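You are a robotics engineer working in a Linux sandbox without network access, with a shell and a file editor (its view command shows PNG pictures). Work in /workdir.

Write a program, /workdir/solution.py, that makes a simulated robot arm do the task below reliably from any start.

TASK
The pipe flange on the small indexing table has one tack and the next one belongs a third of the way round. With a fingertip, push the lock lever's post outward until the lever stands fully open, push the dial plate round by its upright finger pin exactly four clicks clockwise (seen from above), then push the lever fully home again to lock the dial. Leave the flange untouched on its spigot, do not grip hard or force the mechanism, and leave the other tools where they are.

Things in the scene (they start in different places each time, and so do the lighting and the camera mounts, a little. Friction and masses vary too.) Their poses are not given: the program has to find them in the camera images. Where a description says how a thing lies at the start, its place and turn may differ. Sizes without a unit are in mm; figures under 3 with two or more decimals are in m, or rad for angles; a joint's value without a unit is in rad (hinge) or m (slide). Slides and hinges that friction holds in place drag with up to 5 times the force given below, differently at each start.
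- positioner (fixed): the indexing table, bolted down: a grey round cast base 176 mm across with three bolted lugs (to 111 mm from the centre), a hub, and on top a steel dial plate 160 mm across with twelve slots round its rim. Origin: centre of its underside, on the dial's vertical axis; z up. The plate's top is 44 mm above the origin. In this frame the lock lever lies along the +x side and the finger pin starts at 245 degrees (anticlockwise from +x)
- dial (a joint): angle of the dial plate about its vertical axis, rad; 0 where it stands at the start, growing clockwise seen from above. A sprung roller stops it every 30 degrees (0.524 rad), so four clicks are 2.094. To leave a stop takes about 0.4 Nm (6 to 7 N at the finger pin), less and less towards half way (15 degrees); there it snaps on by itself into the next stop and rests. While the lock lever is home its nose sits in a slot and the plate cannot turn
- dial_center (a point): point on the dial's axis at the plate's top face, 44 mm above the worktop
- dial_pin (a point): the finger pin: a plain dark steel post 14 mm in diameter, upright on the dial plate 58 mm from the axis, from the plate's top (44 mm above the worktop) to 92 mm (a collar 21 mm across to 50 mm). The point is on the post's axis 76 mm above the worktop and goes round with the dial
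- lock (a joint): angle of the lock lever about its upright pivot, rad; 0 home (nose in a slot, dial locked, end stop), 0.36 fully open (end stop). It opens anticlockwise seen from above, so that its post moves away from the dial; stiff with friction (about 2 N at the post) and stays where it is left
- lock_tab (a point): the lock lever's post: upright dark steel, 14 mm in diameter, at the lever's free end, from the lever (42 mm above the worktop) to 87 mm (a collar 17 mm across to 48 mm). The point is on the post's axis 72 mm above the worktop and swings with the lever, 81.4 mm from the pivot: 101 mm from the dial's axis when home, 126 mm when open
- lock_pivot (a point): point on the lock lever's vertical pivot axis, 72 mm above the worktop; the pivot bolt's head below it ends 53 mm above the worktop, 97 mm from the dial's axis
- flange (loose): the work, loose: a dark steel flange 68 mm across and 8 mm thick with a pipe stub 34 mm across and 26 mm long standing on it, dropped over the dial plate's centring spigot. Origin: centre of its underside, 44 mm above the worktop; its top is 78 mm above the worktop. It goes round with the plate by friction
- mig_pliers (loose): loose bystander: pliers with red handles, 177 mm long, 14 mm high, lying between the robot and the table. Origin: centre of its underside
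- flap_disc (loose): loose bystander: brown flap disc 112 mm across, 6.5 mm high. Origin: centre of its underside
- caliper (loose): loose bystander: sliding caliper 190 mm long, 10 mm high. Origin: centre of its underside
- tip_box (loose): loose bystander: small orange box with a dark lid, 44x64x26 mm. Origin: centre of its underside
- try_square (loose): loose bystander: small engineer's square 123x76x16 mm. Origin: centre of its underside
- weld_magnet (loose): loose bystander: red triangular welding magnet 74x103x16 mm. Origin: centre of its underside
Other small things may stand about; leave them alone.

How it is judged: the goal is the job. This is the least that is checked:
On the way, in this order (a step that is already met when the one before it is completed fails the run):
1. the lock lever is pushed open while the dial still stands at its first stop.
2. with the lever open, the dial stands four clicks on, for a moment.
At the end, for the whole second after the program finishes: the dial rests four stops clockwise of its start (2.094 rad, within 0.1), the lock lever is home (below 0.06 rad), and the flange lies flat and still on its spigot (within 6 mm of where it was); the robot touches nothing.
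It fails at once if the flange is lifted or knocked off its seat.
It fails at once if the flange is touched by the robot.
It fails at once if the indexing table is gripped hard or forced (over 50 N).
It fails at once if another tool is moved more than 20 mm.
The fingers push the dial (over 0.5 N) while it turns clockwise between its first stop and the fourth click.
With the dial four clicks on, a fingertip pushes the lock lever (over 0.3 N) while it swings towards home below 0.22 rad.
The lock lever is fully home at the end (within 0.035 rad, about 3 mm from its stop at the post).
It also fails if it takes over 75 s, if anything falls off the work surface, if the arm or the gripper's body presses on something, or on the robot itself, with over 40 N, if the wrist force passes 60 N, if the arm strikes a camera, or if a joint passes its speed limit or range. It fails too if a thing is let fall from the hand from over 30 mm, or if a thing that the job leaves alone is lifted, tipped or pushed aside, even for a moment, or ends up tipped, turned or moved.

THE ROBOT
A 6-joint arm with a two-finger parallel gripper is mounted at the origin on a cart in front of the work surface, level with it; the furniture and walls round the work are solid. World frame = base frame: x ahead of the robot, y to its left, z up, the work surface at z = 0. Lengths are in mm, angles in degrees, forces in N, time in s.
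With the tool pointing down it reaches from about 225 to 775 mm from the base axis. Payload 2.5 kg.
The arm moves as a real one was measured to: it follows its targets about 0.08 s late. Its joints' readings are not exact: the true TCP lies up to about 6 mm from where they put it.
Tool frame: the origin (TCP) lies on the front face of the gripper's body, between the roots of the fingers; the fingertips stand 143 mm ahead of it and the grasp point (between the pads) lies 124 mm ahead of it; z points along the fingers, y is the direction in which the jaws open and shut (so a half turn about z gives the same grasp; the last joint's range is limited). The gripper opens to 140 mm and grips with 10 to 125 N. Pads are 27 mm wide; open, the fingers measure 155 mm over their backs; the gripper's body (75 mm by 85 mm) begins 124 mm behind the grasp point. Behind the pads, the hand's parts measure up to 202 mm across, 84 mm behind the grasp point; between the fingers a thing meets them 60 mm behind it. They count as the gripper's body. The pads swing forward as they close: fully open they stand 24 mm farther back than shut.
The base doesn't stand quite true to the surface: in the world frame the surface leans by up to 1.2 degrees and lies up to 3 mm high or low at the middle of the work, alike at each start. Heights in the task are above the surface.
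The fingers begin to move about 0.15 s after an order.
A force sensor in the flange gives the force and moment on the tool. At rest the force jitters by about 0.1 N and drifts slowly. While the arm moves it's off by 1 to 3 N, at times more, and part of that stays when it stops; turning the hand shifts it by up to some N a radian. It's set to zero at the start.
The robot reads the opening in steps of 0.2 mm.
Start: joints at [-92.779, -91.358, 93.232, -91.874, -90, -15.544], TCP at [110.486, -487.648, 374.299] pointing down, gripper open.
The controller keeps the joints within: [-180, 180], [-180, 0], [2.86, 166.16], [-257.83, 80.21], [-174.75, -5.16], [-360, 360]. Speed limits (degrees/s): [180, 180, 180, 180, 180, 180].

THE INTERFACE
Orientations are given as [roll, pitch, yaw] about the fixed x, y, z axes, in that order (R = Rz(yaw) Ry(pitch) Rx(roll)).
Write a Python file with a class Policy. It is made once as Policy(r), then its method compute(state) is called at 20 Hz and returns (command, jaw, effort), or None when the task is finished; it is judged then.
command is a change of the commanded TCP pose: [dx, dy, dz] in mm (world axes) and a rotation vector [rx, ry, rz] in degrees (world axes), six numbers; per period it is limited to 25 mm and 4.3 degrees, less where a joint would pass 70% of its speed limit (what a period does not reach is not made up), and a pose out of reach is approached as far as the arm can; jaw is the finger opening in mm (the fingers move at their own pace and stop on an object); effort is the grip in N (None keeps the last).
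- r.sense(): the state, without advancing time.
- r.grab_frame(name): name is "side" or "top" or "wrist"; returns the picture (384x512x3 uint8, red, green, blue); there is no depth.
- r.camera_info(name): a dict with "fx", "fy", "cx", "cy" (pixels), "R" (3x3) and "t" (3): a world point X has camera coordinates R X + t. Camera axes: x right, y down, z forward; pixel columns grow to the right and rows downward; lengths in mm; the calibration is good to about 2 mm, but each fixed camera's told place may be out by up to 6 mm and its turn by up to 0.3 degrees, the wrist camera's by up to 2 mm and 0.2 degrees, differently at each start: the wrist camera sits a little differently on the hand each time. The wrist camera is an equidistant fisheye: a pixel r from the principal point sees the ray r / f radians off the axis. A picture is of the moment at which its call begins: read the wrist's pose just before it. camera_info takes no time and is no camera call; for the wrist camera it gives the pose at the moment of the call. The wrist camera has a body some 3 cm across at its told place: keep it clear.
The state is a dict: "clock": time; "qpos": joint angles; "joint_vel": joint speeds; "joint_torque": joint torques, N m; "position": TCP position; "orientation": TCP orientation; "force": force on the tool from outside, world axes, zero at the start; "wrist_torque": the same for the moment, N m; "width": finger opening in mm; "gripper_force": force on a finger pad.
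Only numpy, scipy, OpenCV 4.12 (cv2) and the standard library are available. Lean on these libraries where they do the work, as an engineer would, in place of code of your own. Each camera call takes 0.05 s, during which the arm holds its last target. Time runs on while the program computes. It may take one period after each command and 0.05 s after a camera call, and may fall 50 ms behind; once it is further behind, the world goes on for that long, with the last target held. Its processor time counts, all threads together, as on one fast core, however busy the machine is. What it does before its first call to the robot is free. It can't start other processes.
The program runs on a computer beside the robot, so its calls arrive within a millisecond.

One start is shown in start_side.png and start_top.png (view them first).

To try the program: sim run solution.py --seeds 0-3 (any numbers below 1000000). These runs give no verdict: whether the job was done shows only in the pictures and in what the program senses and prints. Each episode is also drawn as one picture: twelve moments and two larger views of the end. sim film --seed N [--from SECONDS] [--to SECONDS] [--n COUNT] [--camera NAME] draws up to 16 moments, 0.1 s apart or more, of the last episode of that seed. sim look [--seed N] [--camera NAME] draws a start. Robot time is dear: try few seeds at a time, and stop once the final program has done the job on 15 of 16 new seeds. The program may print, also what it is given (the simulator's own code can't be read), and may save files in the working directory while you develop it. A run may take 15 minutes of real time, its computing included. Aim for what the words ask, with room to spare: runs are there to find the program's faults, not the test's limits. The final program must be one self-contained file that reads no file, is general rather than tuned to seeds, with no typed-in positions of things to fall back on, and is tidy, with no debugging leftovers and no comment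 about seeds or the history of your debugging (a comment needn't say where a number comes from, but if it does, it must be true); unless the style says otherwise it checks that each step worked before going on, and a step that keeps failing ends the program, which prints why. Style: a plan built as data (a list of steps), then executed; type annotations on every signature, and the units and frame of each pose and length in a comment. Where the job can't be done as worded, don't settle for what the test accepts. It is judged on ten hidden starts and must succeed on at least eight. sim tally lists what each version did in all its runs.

View /workdir/start_side.png

View /workdir/start_top.png

```bash
cd /workdir; ls -la; sim --help; sim run --help; sim look --help; nproc; python3 -c "import numpy, scipy, cv2; print(cv2.__version__)"; python3 -c "import matplotlib"
```

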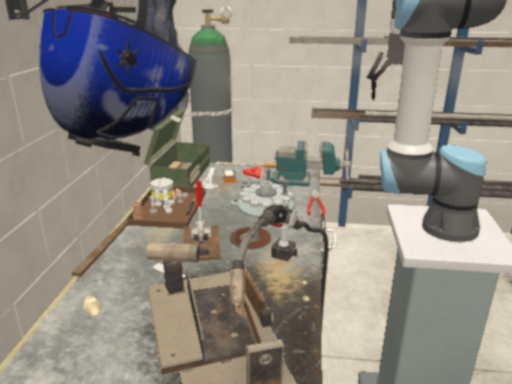

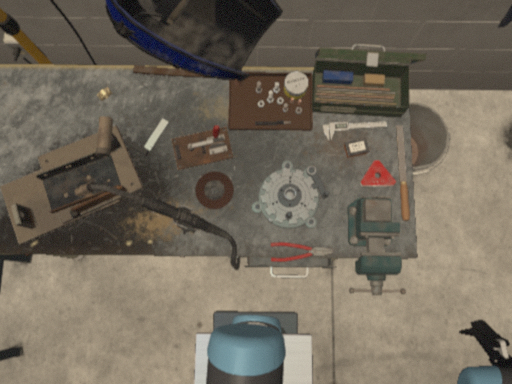

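```text
total 560
drwxr-xr-x  3 agent agent   4096 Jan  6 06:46 .
drwxr-xr-x 23 root  root    4096 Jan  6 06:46 ..
drwxr-xr-x  2 agent agent   4096 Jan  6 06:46 pics
-rw-r--r--  1 agent agent 242232 Jan  1  1970 start_side.png
-rw-r--r--  1 agent agent 312659 Jan  1  1970 start_top.png
usage: sim [-h] {run,look,film,tally} ...

positional arguments:
  {run,look,film,tally}

options:
  -h, --help            show this help message and exit
usage: sim run [-h] [--seeds SEEDS] [--film] program

positional arguments:
  program

options:
  -h, --help     show this help message and exit
  --seeds SEEDS
  --film
usage: sim look [-h] [--seed SEED] [--camera CAMERA]

options:
  -h, --help       show this help message and exit
  --seed SEED
  --camera CAMERA
4
4.12.0
Traceback (most recent call last):
  File "<string>", line 1, in <module>
    import matplotlib
ModuleNotFoundError: No module named 'matplotlib'
```

```bash
cd /workdir; for s in 1 2 3; do sim look --seed $s --camera top; done; sim look --seed 1 --camera wrist; ls pics; sim tally
python3 -c "
import cv2
a=cv2.imread('start_top.png');print(a.shape)
cv2.imwrite('z.png',cv2.resize(a[140:260,230:350],None,fx=7,fy=7,interpolation=cv2.INTER_CUBIC))"
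```

View /workdir/z.png

```text
picture: /workdir/pics/look_1.png
picture: /workdir/pics/look_2.png
picture: /workdir/pics/look_3.png
picture: /workdir/pics/look_4.png
look_1.png
look_2.png
look_3.png
look_4.png
no runs yet
(384, 512, 3)
```

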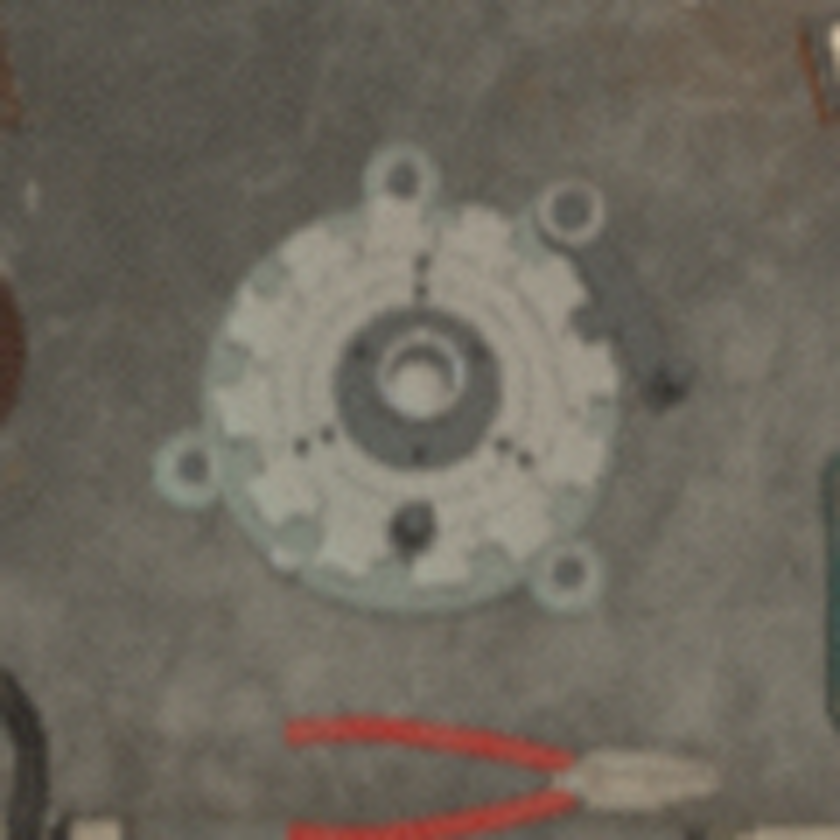

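```bash
cd /workdir; python3 -c "
import cv2,numpy as np
I=[cv2.imread(f'pics/look_{i}.png') for i in (1,2,3,4)];print([i.shape for i in I])
cv2.imwrite('z.png',np.vstack([np.hstack(I[:2]),np.hstack(I[2:])]))"
```

View /workdir/z.png

```text
[(384, 512, 3), (384, 512, 3), (384, 512, 3), (384, 512, 3)]
```

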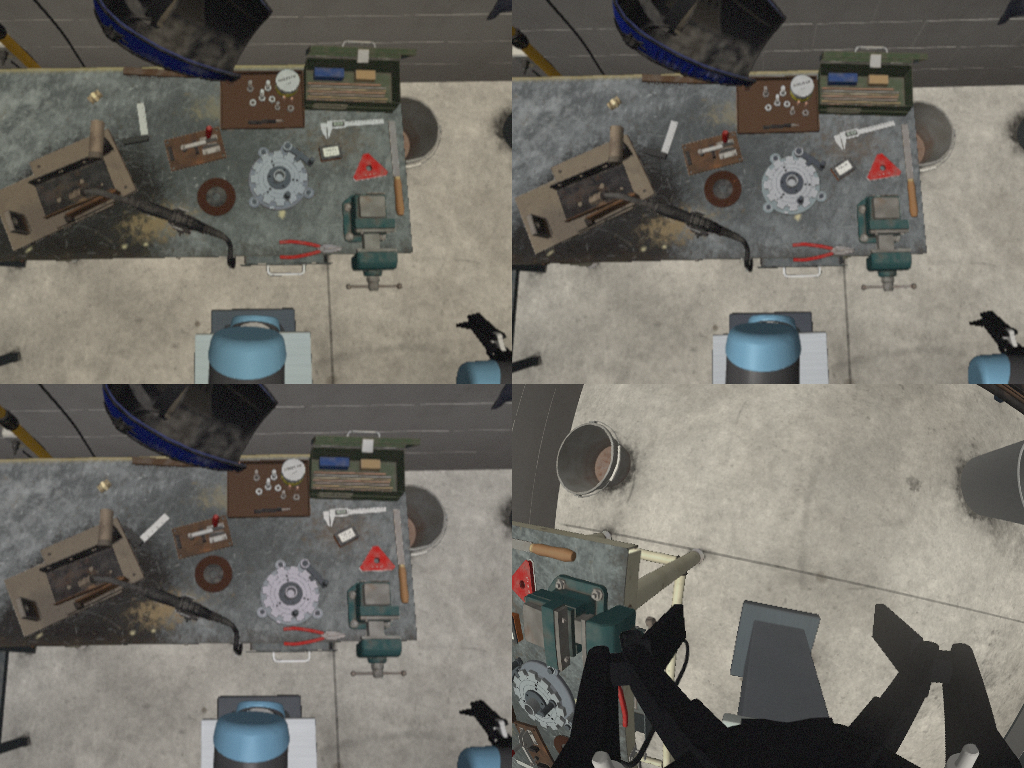

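```bash
cd /workdir; mkdir -p dev; cat > dev/p0.py <<'E'
import numpy as np, cv2, pickle
np.set_printoptions(precision=3,suppress=True)
class Policy:
    def __init__(s,r): s.r=r
    def compute(s,st):
        print(st)
        d={}
        for n in ('top','side','wrist'):
            c=s.r.camera_info(n); print(n,c, -np.array(c['R']).T@np.array(c['t']))
            d[n]=(c,s.r.grab_frame(n))
        pickle.dump(d,open('dev/p0.pkl','wb'))
        return None
E
sim run dev/p0.py --seeds 0; ls dev pics
```

```text
seed 0: ran (1.45 s)
  peaks (forces smoothed over 0.04 s; joint_speed as a share of its limit): {'wrist_N': 0.02, 'joint_speed': 0.0}
  printed:
    {'clock': 0.0, 'qpos': array([-92.779, -91.358,  93.232, -91.874, -90.   , -15.545]), 'joint_vel': array([ 0.036, -0.011, -0.02 , -0.008, -0.026, -0.027]), 'joint_torque': array([ -0.503, -22.215, -23.71 ,  -2.688,  -0.035,   0.016]), 'position': array([ 110.484, -487.649,  374.299]), 'orientation': array([180.   ,  -0.   , -77.234]), 'force': array([0., 0., 0.]), 'wrist_torque': array([-0.   , -0.001,  0.   ]), 'gripper_force': 0.0, 'width': 140.07}
    top {'fx': 473.9959726679355, 'fy': 473.9959726679355, 'cx': 256.4574113070194, 'cy': 185.97047051127066, 'R': array([[-0.004, -1.   , -0.009],
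           [-0.973,  0.006, -0.23 ],
           [ 0.23 ,  0.008, -0.973]]), 't': array([   7.468,  576.832, 1257.903])} [ 271.946   -5.854 1356.879]
    side {'fx': 460.38285090341844, 'fy': 460.38285090341844, 'cx': 256.44569243798367, 'cy': 198.48970073131798, 'R': array([[-0.989, -0.145, -0.03 ],
           [-0.032,  0.409, -0.912],
           [ 0.145, -0.901, -0.409]]), 't': array([ 548.244,   96.78 , 1262.893])} [ 362.777 1177.472  621.923]
    wrist {'fx': 297.3186396354542, 'fy': 297.3186396354542, 'cx': 260.9618801190009, 'cy': 197.28381103059357, 'R': array([[-0.976, -0.22 , -0.   ],
           [-0.214,  0.95 ,  0.226],
           [-0.049,  0.22 , -0.974]]), 't': array([  6.163, 458.435, 573.009])} [ 132.611 -560.581  454.646]
1 run
dev:
p0.pkl
p0.py

pics:
look_1.png
look_2.png
look_3.png
look_4.png
```

```bash
cd /workdir; cat > dev/p1.py <<'E'
import numpy as np, cv2, pickle, time, os
from scipy.spatial.transform import Rotation as Ro
np.set_printoptions(precision=2,suppress=True)
class Policy:
    def __init__(s,r):
        s.r=r; s.g=s.run(); s.d=[]
    def goto(s,p,yaw,v=250):
        p=np.array(p,float);p0=s.p.copy();y0=s.y
        n=int(max(np.linalg.norm(p-p0)/v,abs(yaw-y0)/50,0.3)*1.5*20)
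        for i in range(1,n+1):
            u=i/n;u=u*u*(3-2*u)
            q=p0+(p-p0)*u;y=y0+(yaw-y0)*u
            c=np.r_[q-s.p,0,0,y-s.y];s.p=q;s.y=y
            yield c,0,20
        for i in range(8): yield np.zeros(6),0,20
    def snap(s,names=('wrist',)):
        for n in names:
            st=s.r.sense();c=s.r.camera_info(n);s.d.append((n,st,c,s.r.grab_frame(n)))
        print(st['position'],st['orientation'],s.p,s.y,st['force'],st['width'],st['qpos'])
    def run(s):
        st=s.r.sense();s.p=st['position'].copy();s.y=st['orientation'][2]
        s.snap(('top','side'))
        yield from s.goto([480,-90,374],0); s.snap(('wrist','side','top'))
        yield from s.goto([480,-90,290],0); s.snap()
        yield from s.goto([480,-150,290],0); s.snap()
        yield from s.goto([480,-30,290],0); s.snap()
        yield from s.goto([440,-90,290],0); s.snap()
        yield from s.goto([560,-20,290],-90); s.snap(('wrist','side','top'))
        pickle.dump(s.d,open('dev/p1_%d.pkl'%len([f for f in os.listdir('dev') if f.startswith('p1_')]),'wb'))
    def compute(s,st): return next(s.g,None)
E
sim run dev/p1.py --seeds 0; python3 -c "
import pickle,cv2,numpy as np
d=pickle.load(open('dev/p1_0.pkl','rb'))
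I=[x[3][...,::-1] for x in d]
cv2.imwrite('z.png',np.vstack([np.hstack(I[i:i+3]) for i in (0,3,6,9)]))
cv2.imwrite('z2.png',cv2.resize(I[5],None,fx=3,fy=3,interpolation=cv2.INTER_CUBIC))"
```

View /workdir/z.png

View /workdir/z2.png

```text
seed 0: ran (12.35 s)
  peaks (forces smoothed over 0.04 s; joint_speed as a share of its limit): {'wrist_N': 1.78, 'joint_speed': 0.31}
  printed:
    [ 110.48 -487.65  374.3 ] [180.    -0.   -77.24] [ 110.48 -487.65  374.3 ] -77.23448160057251 [-0.06 -0.01  0.02] 140.07 [-92.78 -91.36  93.23 -91.87 -90.   -15.54]
    [480. -90. 374.] [180.  -0.  -0.] [480. -90. 374.] 0.0 [-6.09 -2.8  -0.12] 0.0 [-26.54 -92.99  94.84 -91.85 -90.   -26.54]
    [480. -90. 290.] [180.  -0.  -0.] [480. -90. 290.] 0.0 [-5.36 -2.64  0.23] 0.0 [ -26.54  -91.37  105.71 -104.34  -90.    -26.54]
    [ 480.01 -150.01  290.  ] [180.  -0.  -0.] [ 480. -150.  290.] 0.0 [-5.69 -2.32 -0.06] 0.0 [ -32.81  -89.33  103.69 -104.36  -90.    -32.81]
    [480.   -29.99 290.  ] [180.  -0.   0.] [480. -30. 290.] 0.0 [-5.27 -2.96  0.06] 0.0 [ -19.75  -92.42  106.73 -104.31  -90.    -19.75]
    [440.   -90.01 290.  ] [180.  -0.  -0.] [440. -90. 290.] 0.0 [-5.03 -2.34 -0.36] 0.0 [ -28.92  -97.01  110.9  -103.88  -90.    -28.92]
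    [560.01 -20.   290.  ] [-180.   -0.  -90.] [560. -20. 290.] -90.0 [ 0.97 -0.23 -0.2 ] 0.0 [ -15.88  -81.45   95.1  -103.65  -90.     74.12]
seed 0 drawn, picture: /workdir/pics/film_2_0.png
1 run
```

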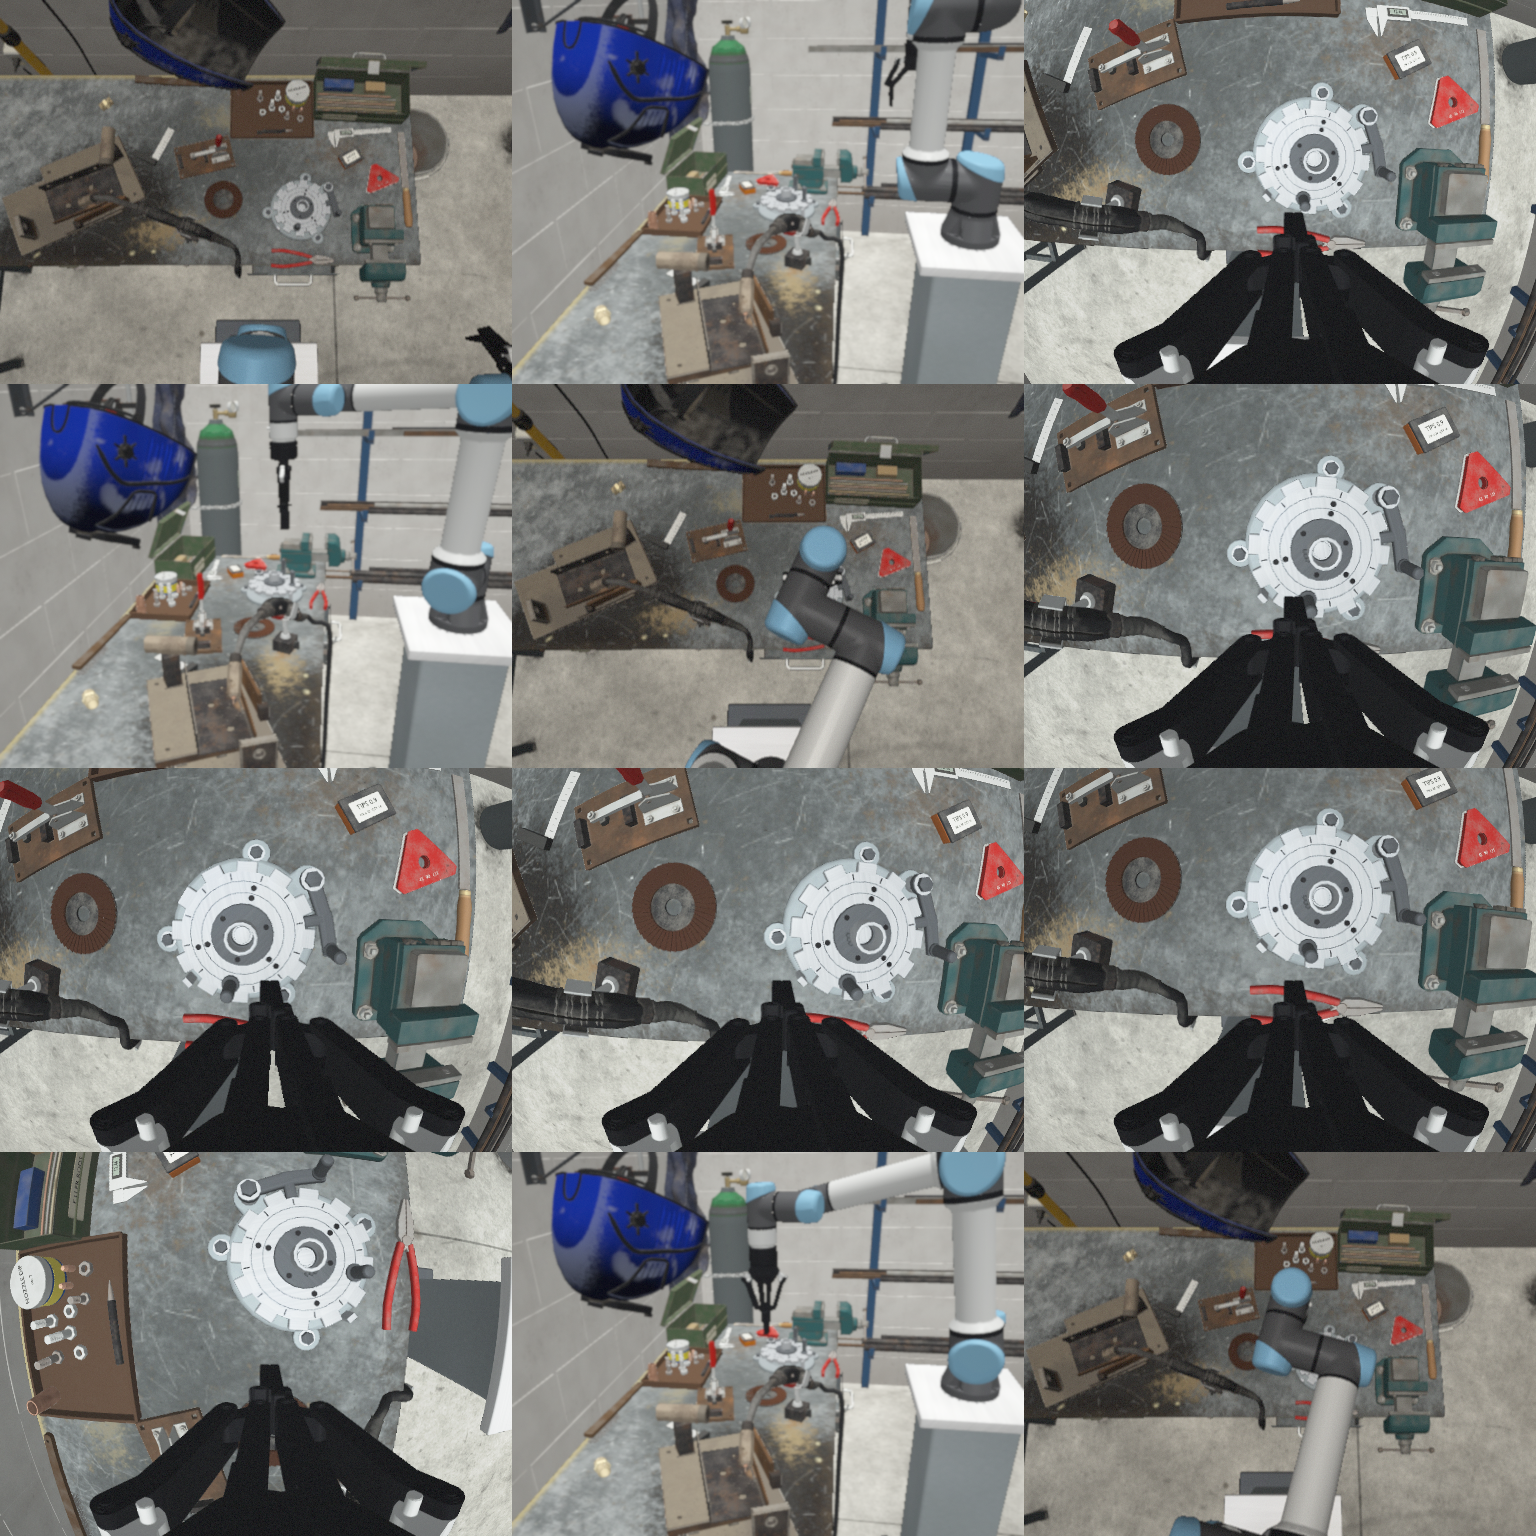

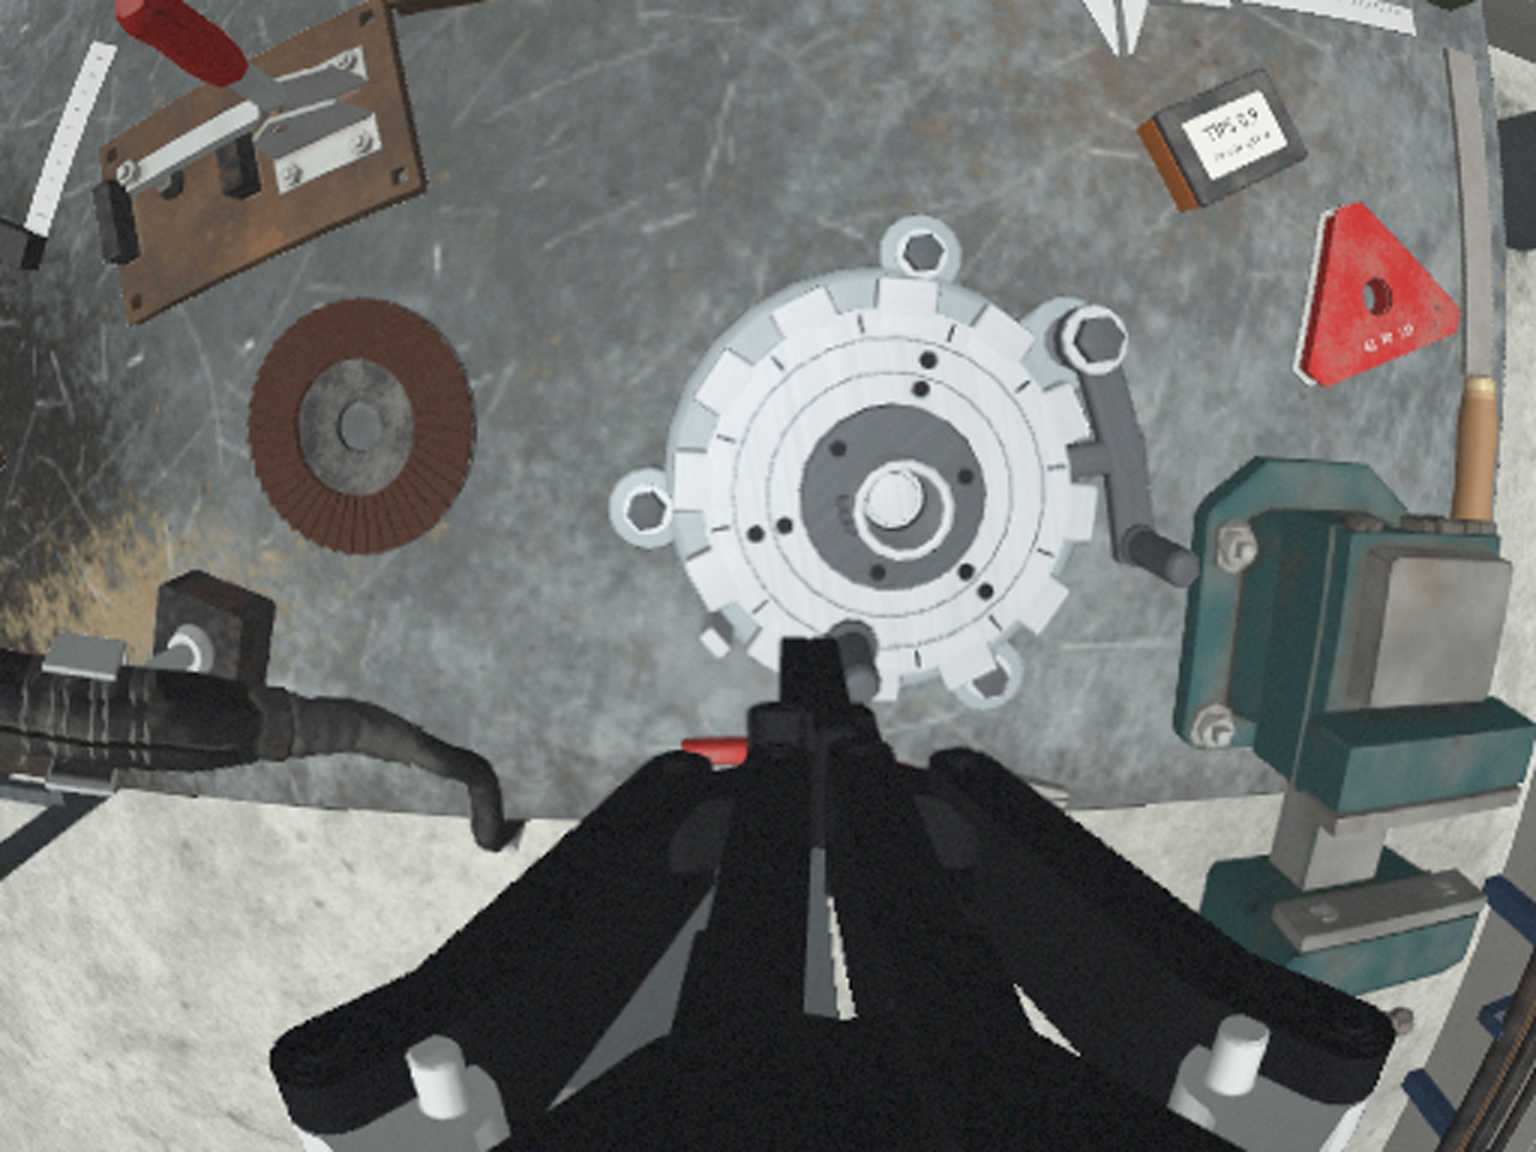

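```bash
cd /workdir; cat > dev/u.py <<'E'
import numpy as np,cv2,pickle
np.set_printoptions(precision=2,suppress=True)
def proj(c,X,fish=True):
    P=X@np.array(c['R']).T+c['t']
    if fish:
        r=np.hypot(P[...,0],P[...,1])+1e-9;k=np.arctan2(r,P[...,2])/r
    else:k=1/P[...,2]
    return np.stack([c['cx']+c['fx']*k*P[...,0],c['cy']+c['fy']*k*P[...,1]],-1)
def rect(c,im,cx,cy,z,half,s,fish=True):
    g=np.arange(-half,half+1e-6,s);v,u=np.meshgrid(g,g,indexing='ij')
    X=np.stack([cx-v,cy-u,np.full_like(u,z)],-1)
    p=proj(c,X,fish).astype('f')
    return cv2.remap(im,p[...,0],p[...,1],cv2.INTER_CUBIC)
E
cat > dev/a.py <<'E'
import sys;sys.path.insert(0,'dev')
from u import *
d=pickle.load(open('dev/p1_0.pkl','rb'))
W=[x for x in d if x[0]=='wrist']
I=[rect(x[2],x[3],540,-130,44,130,0.5)[...,::-1] for x in W]
cv2.imwrite('z.png',np.vstack([np.hstack(I[:3]),np.hstack(I[3:])]))
s=d[10][3][...,::-1]
cv2.imwrite('z2.png',np.hstack([cv2.resize(s[80:240,200:360],None,fx=5,fy=5,interpolation=cv2.INTER_CUBIC),cv2.resize(d[3][3][80:240,200:360,::-1],None,fx=5,fy=5,interpolation=cv2.INTER_CUBIC)]))
E
python3 dev/a.py
```

View /workdir/z.png

View /workdir/z2.png

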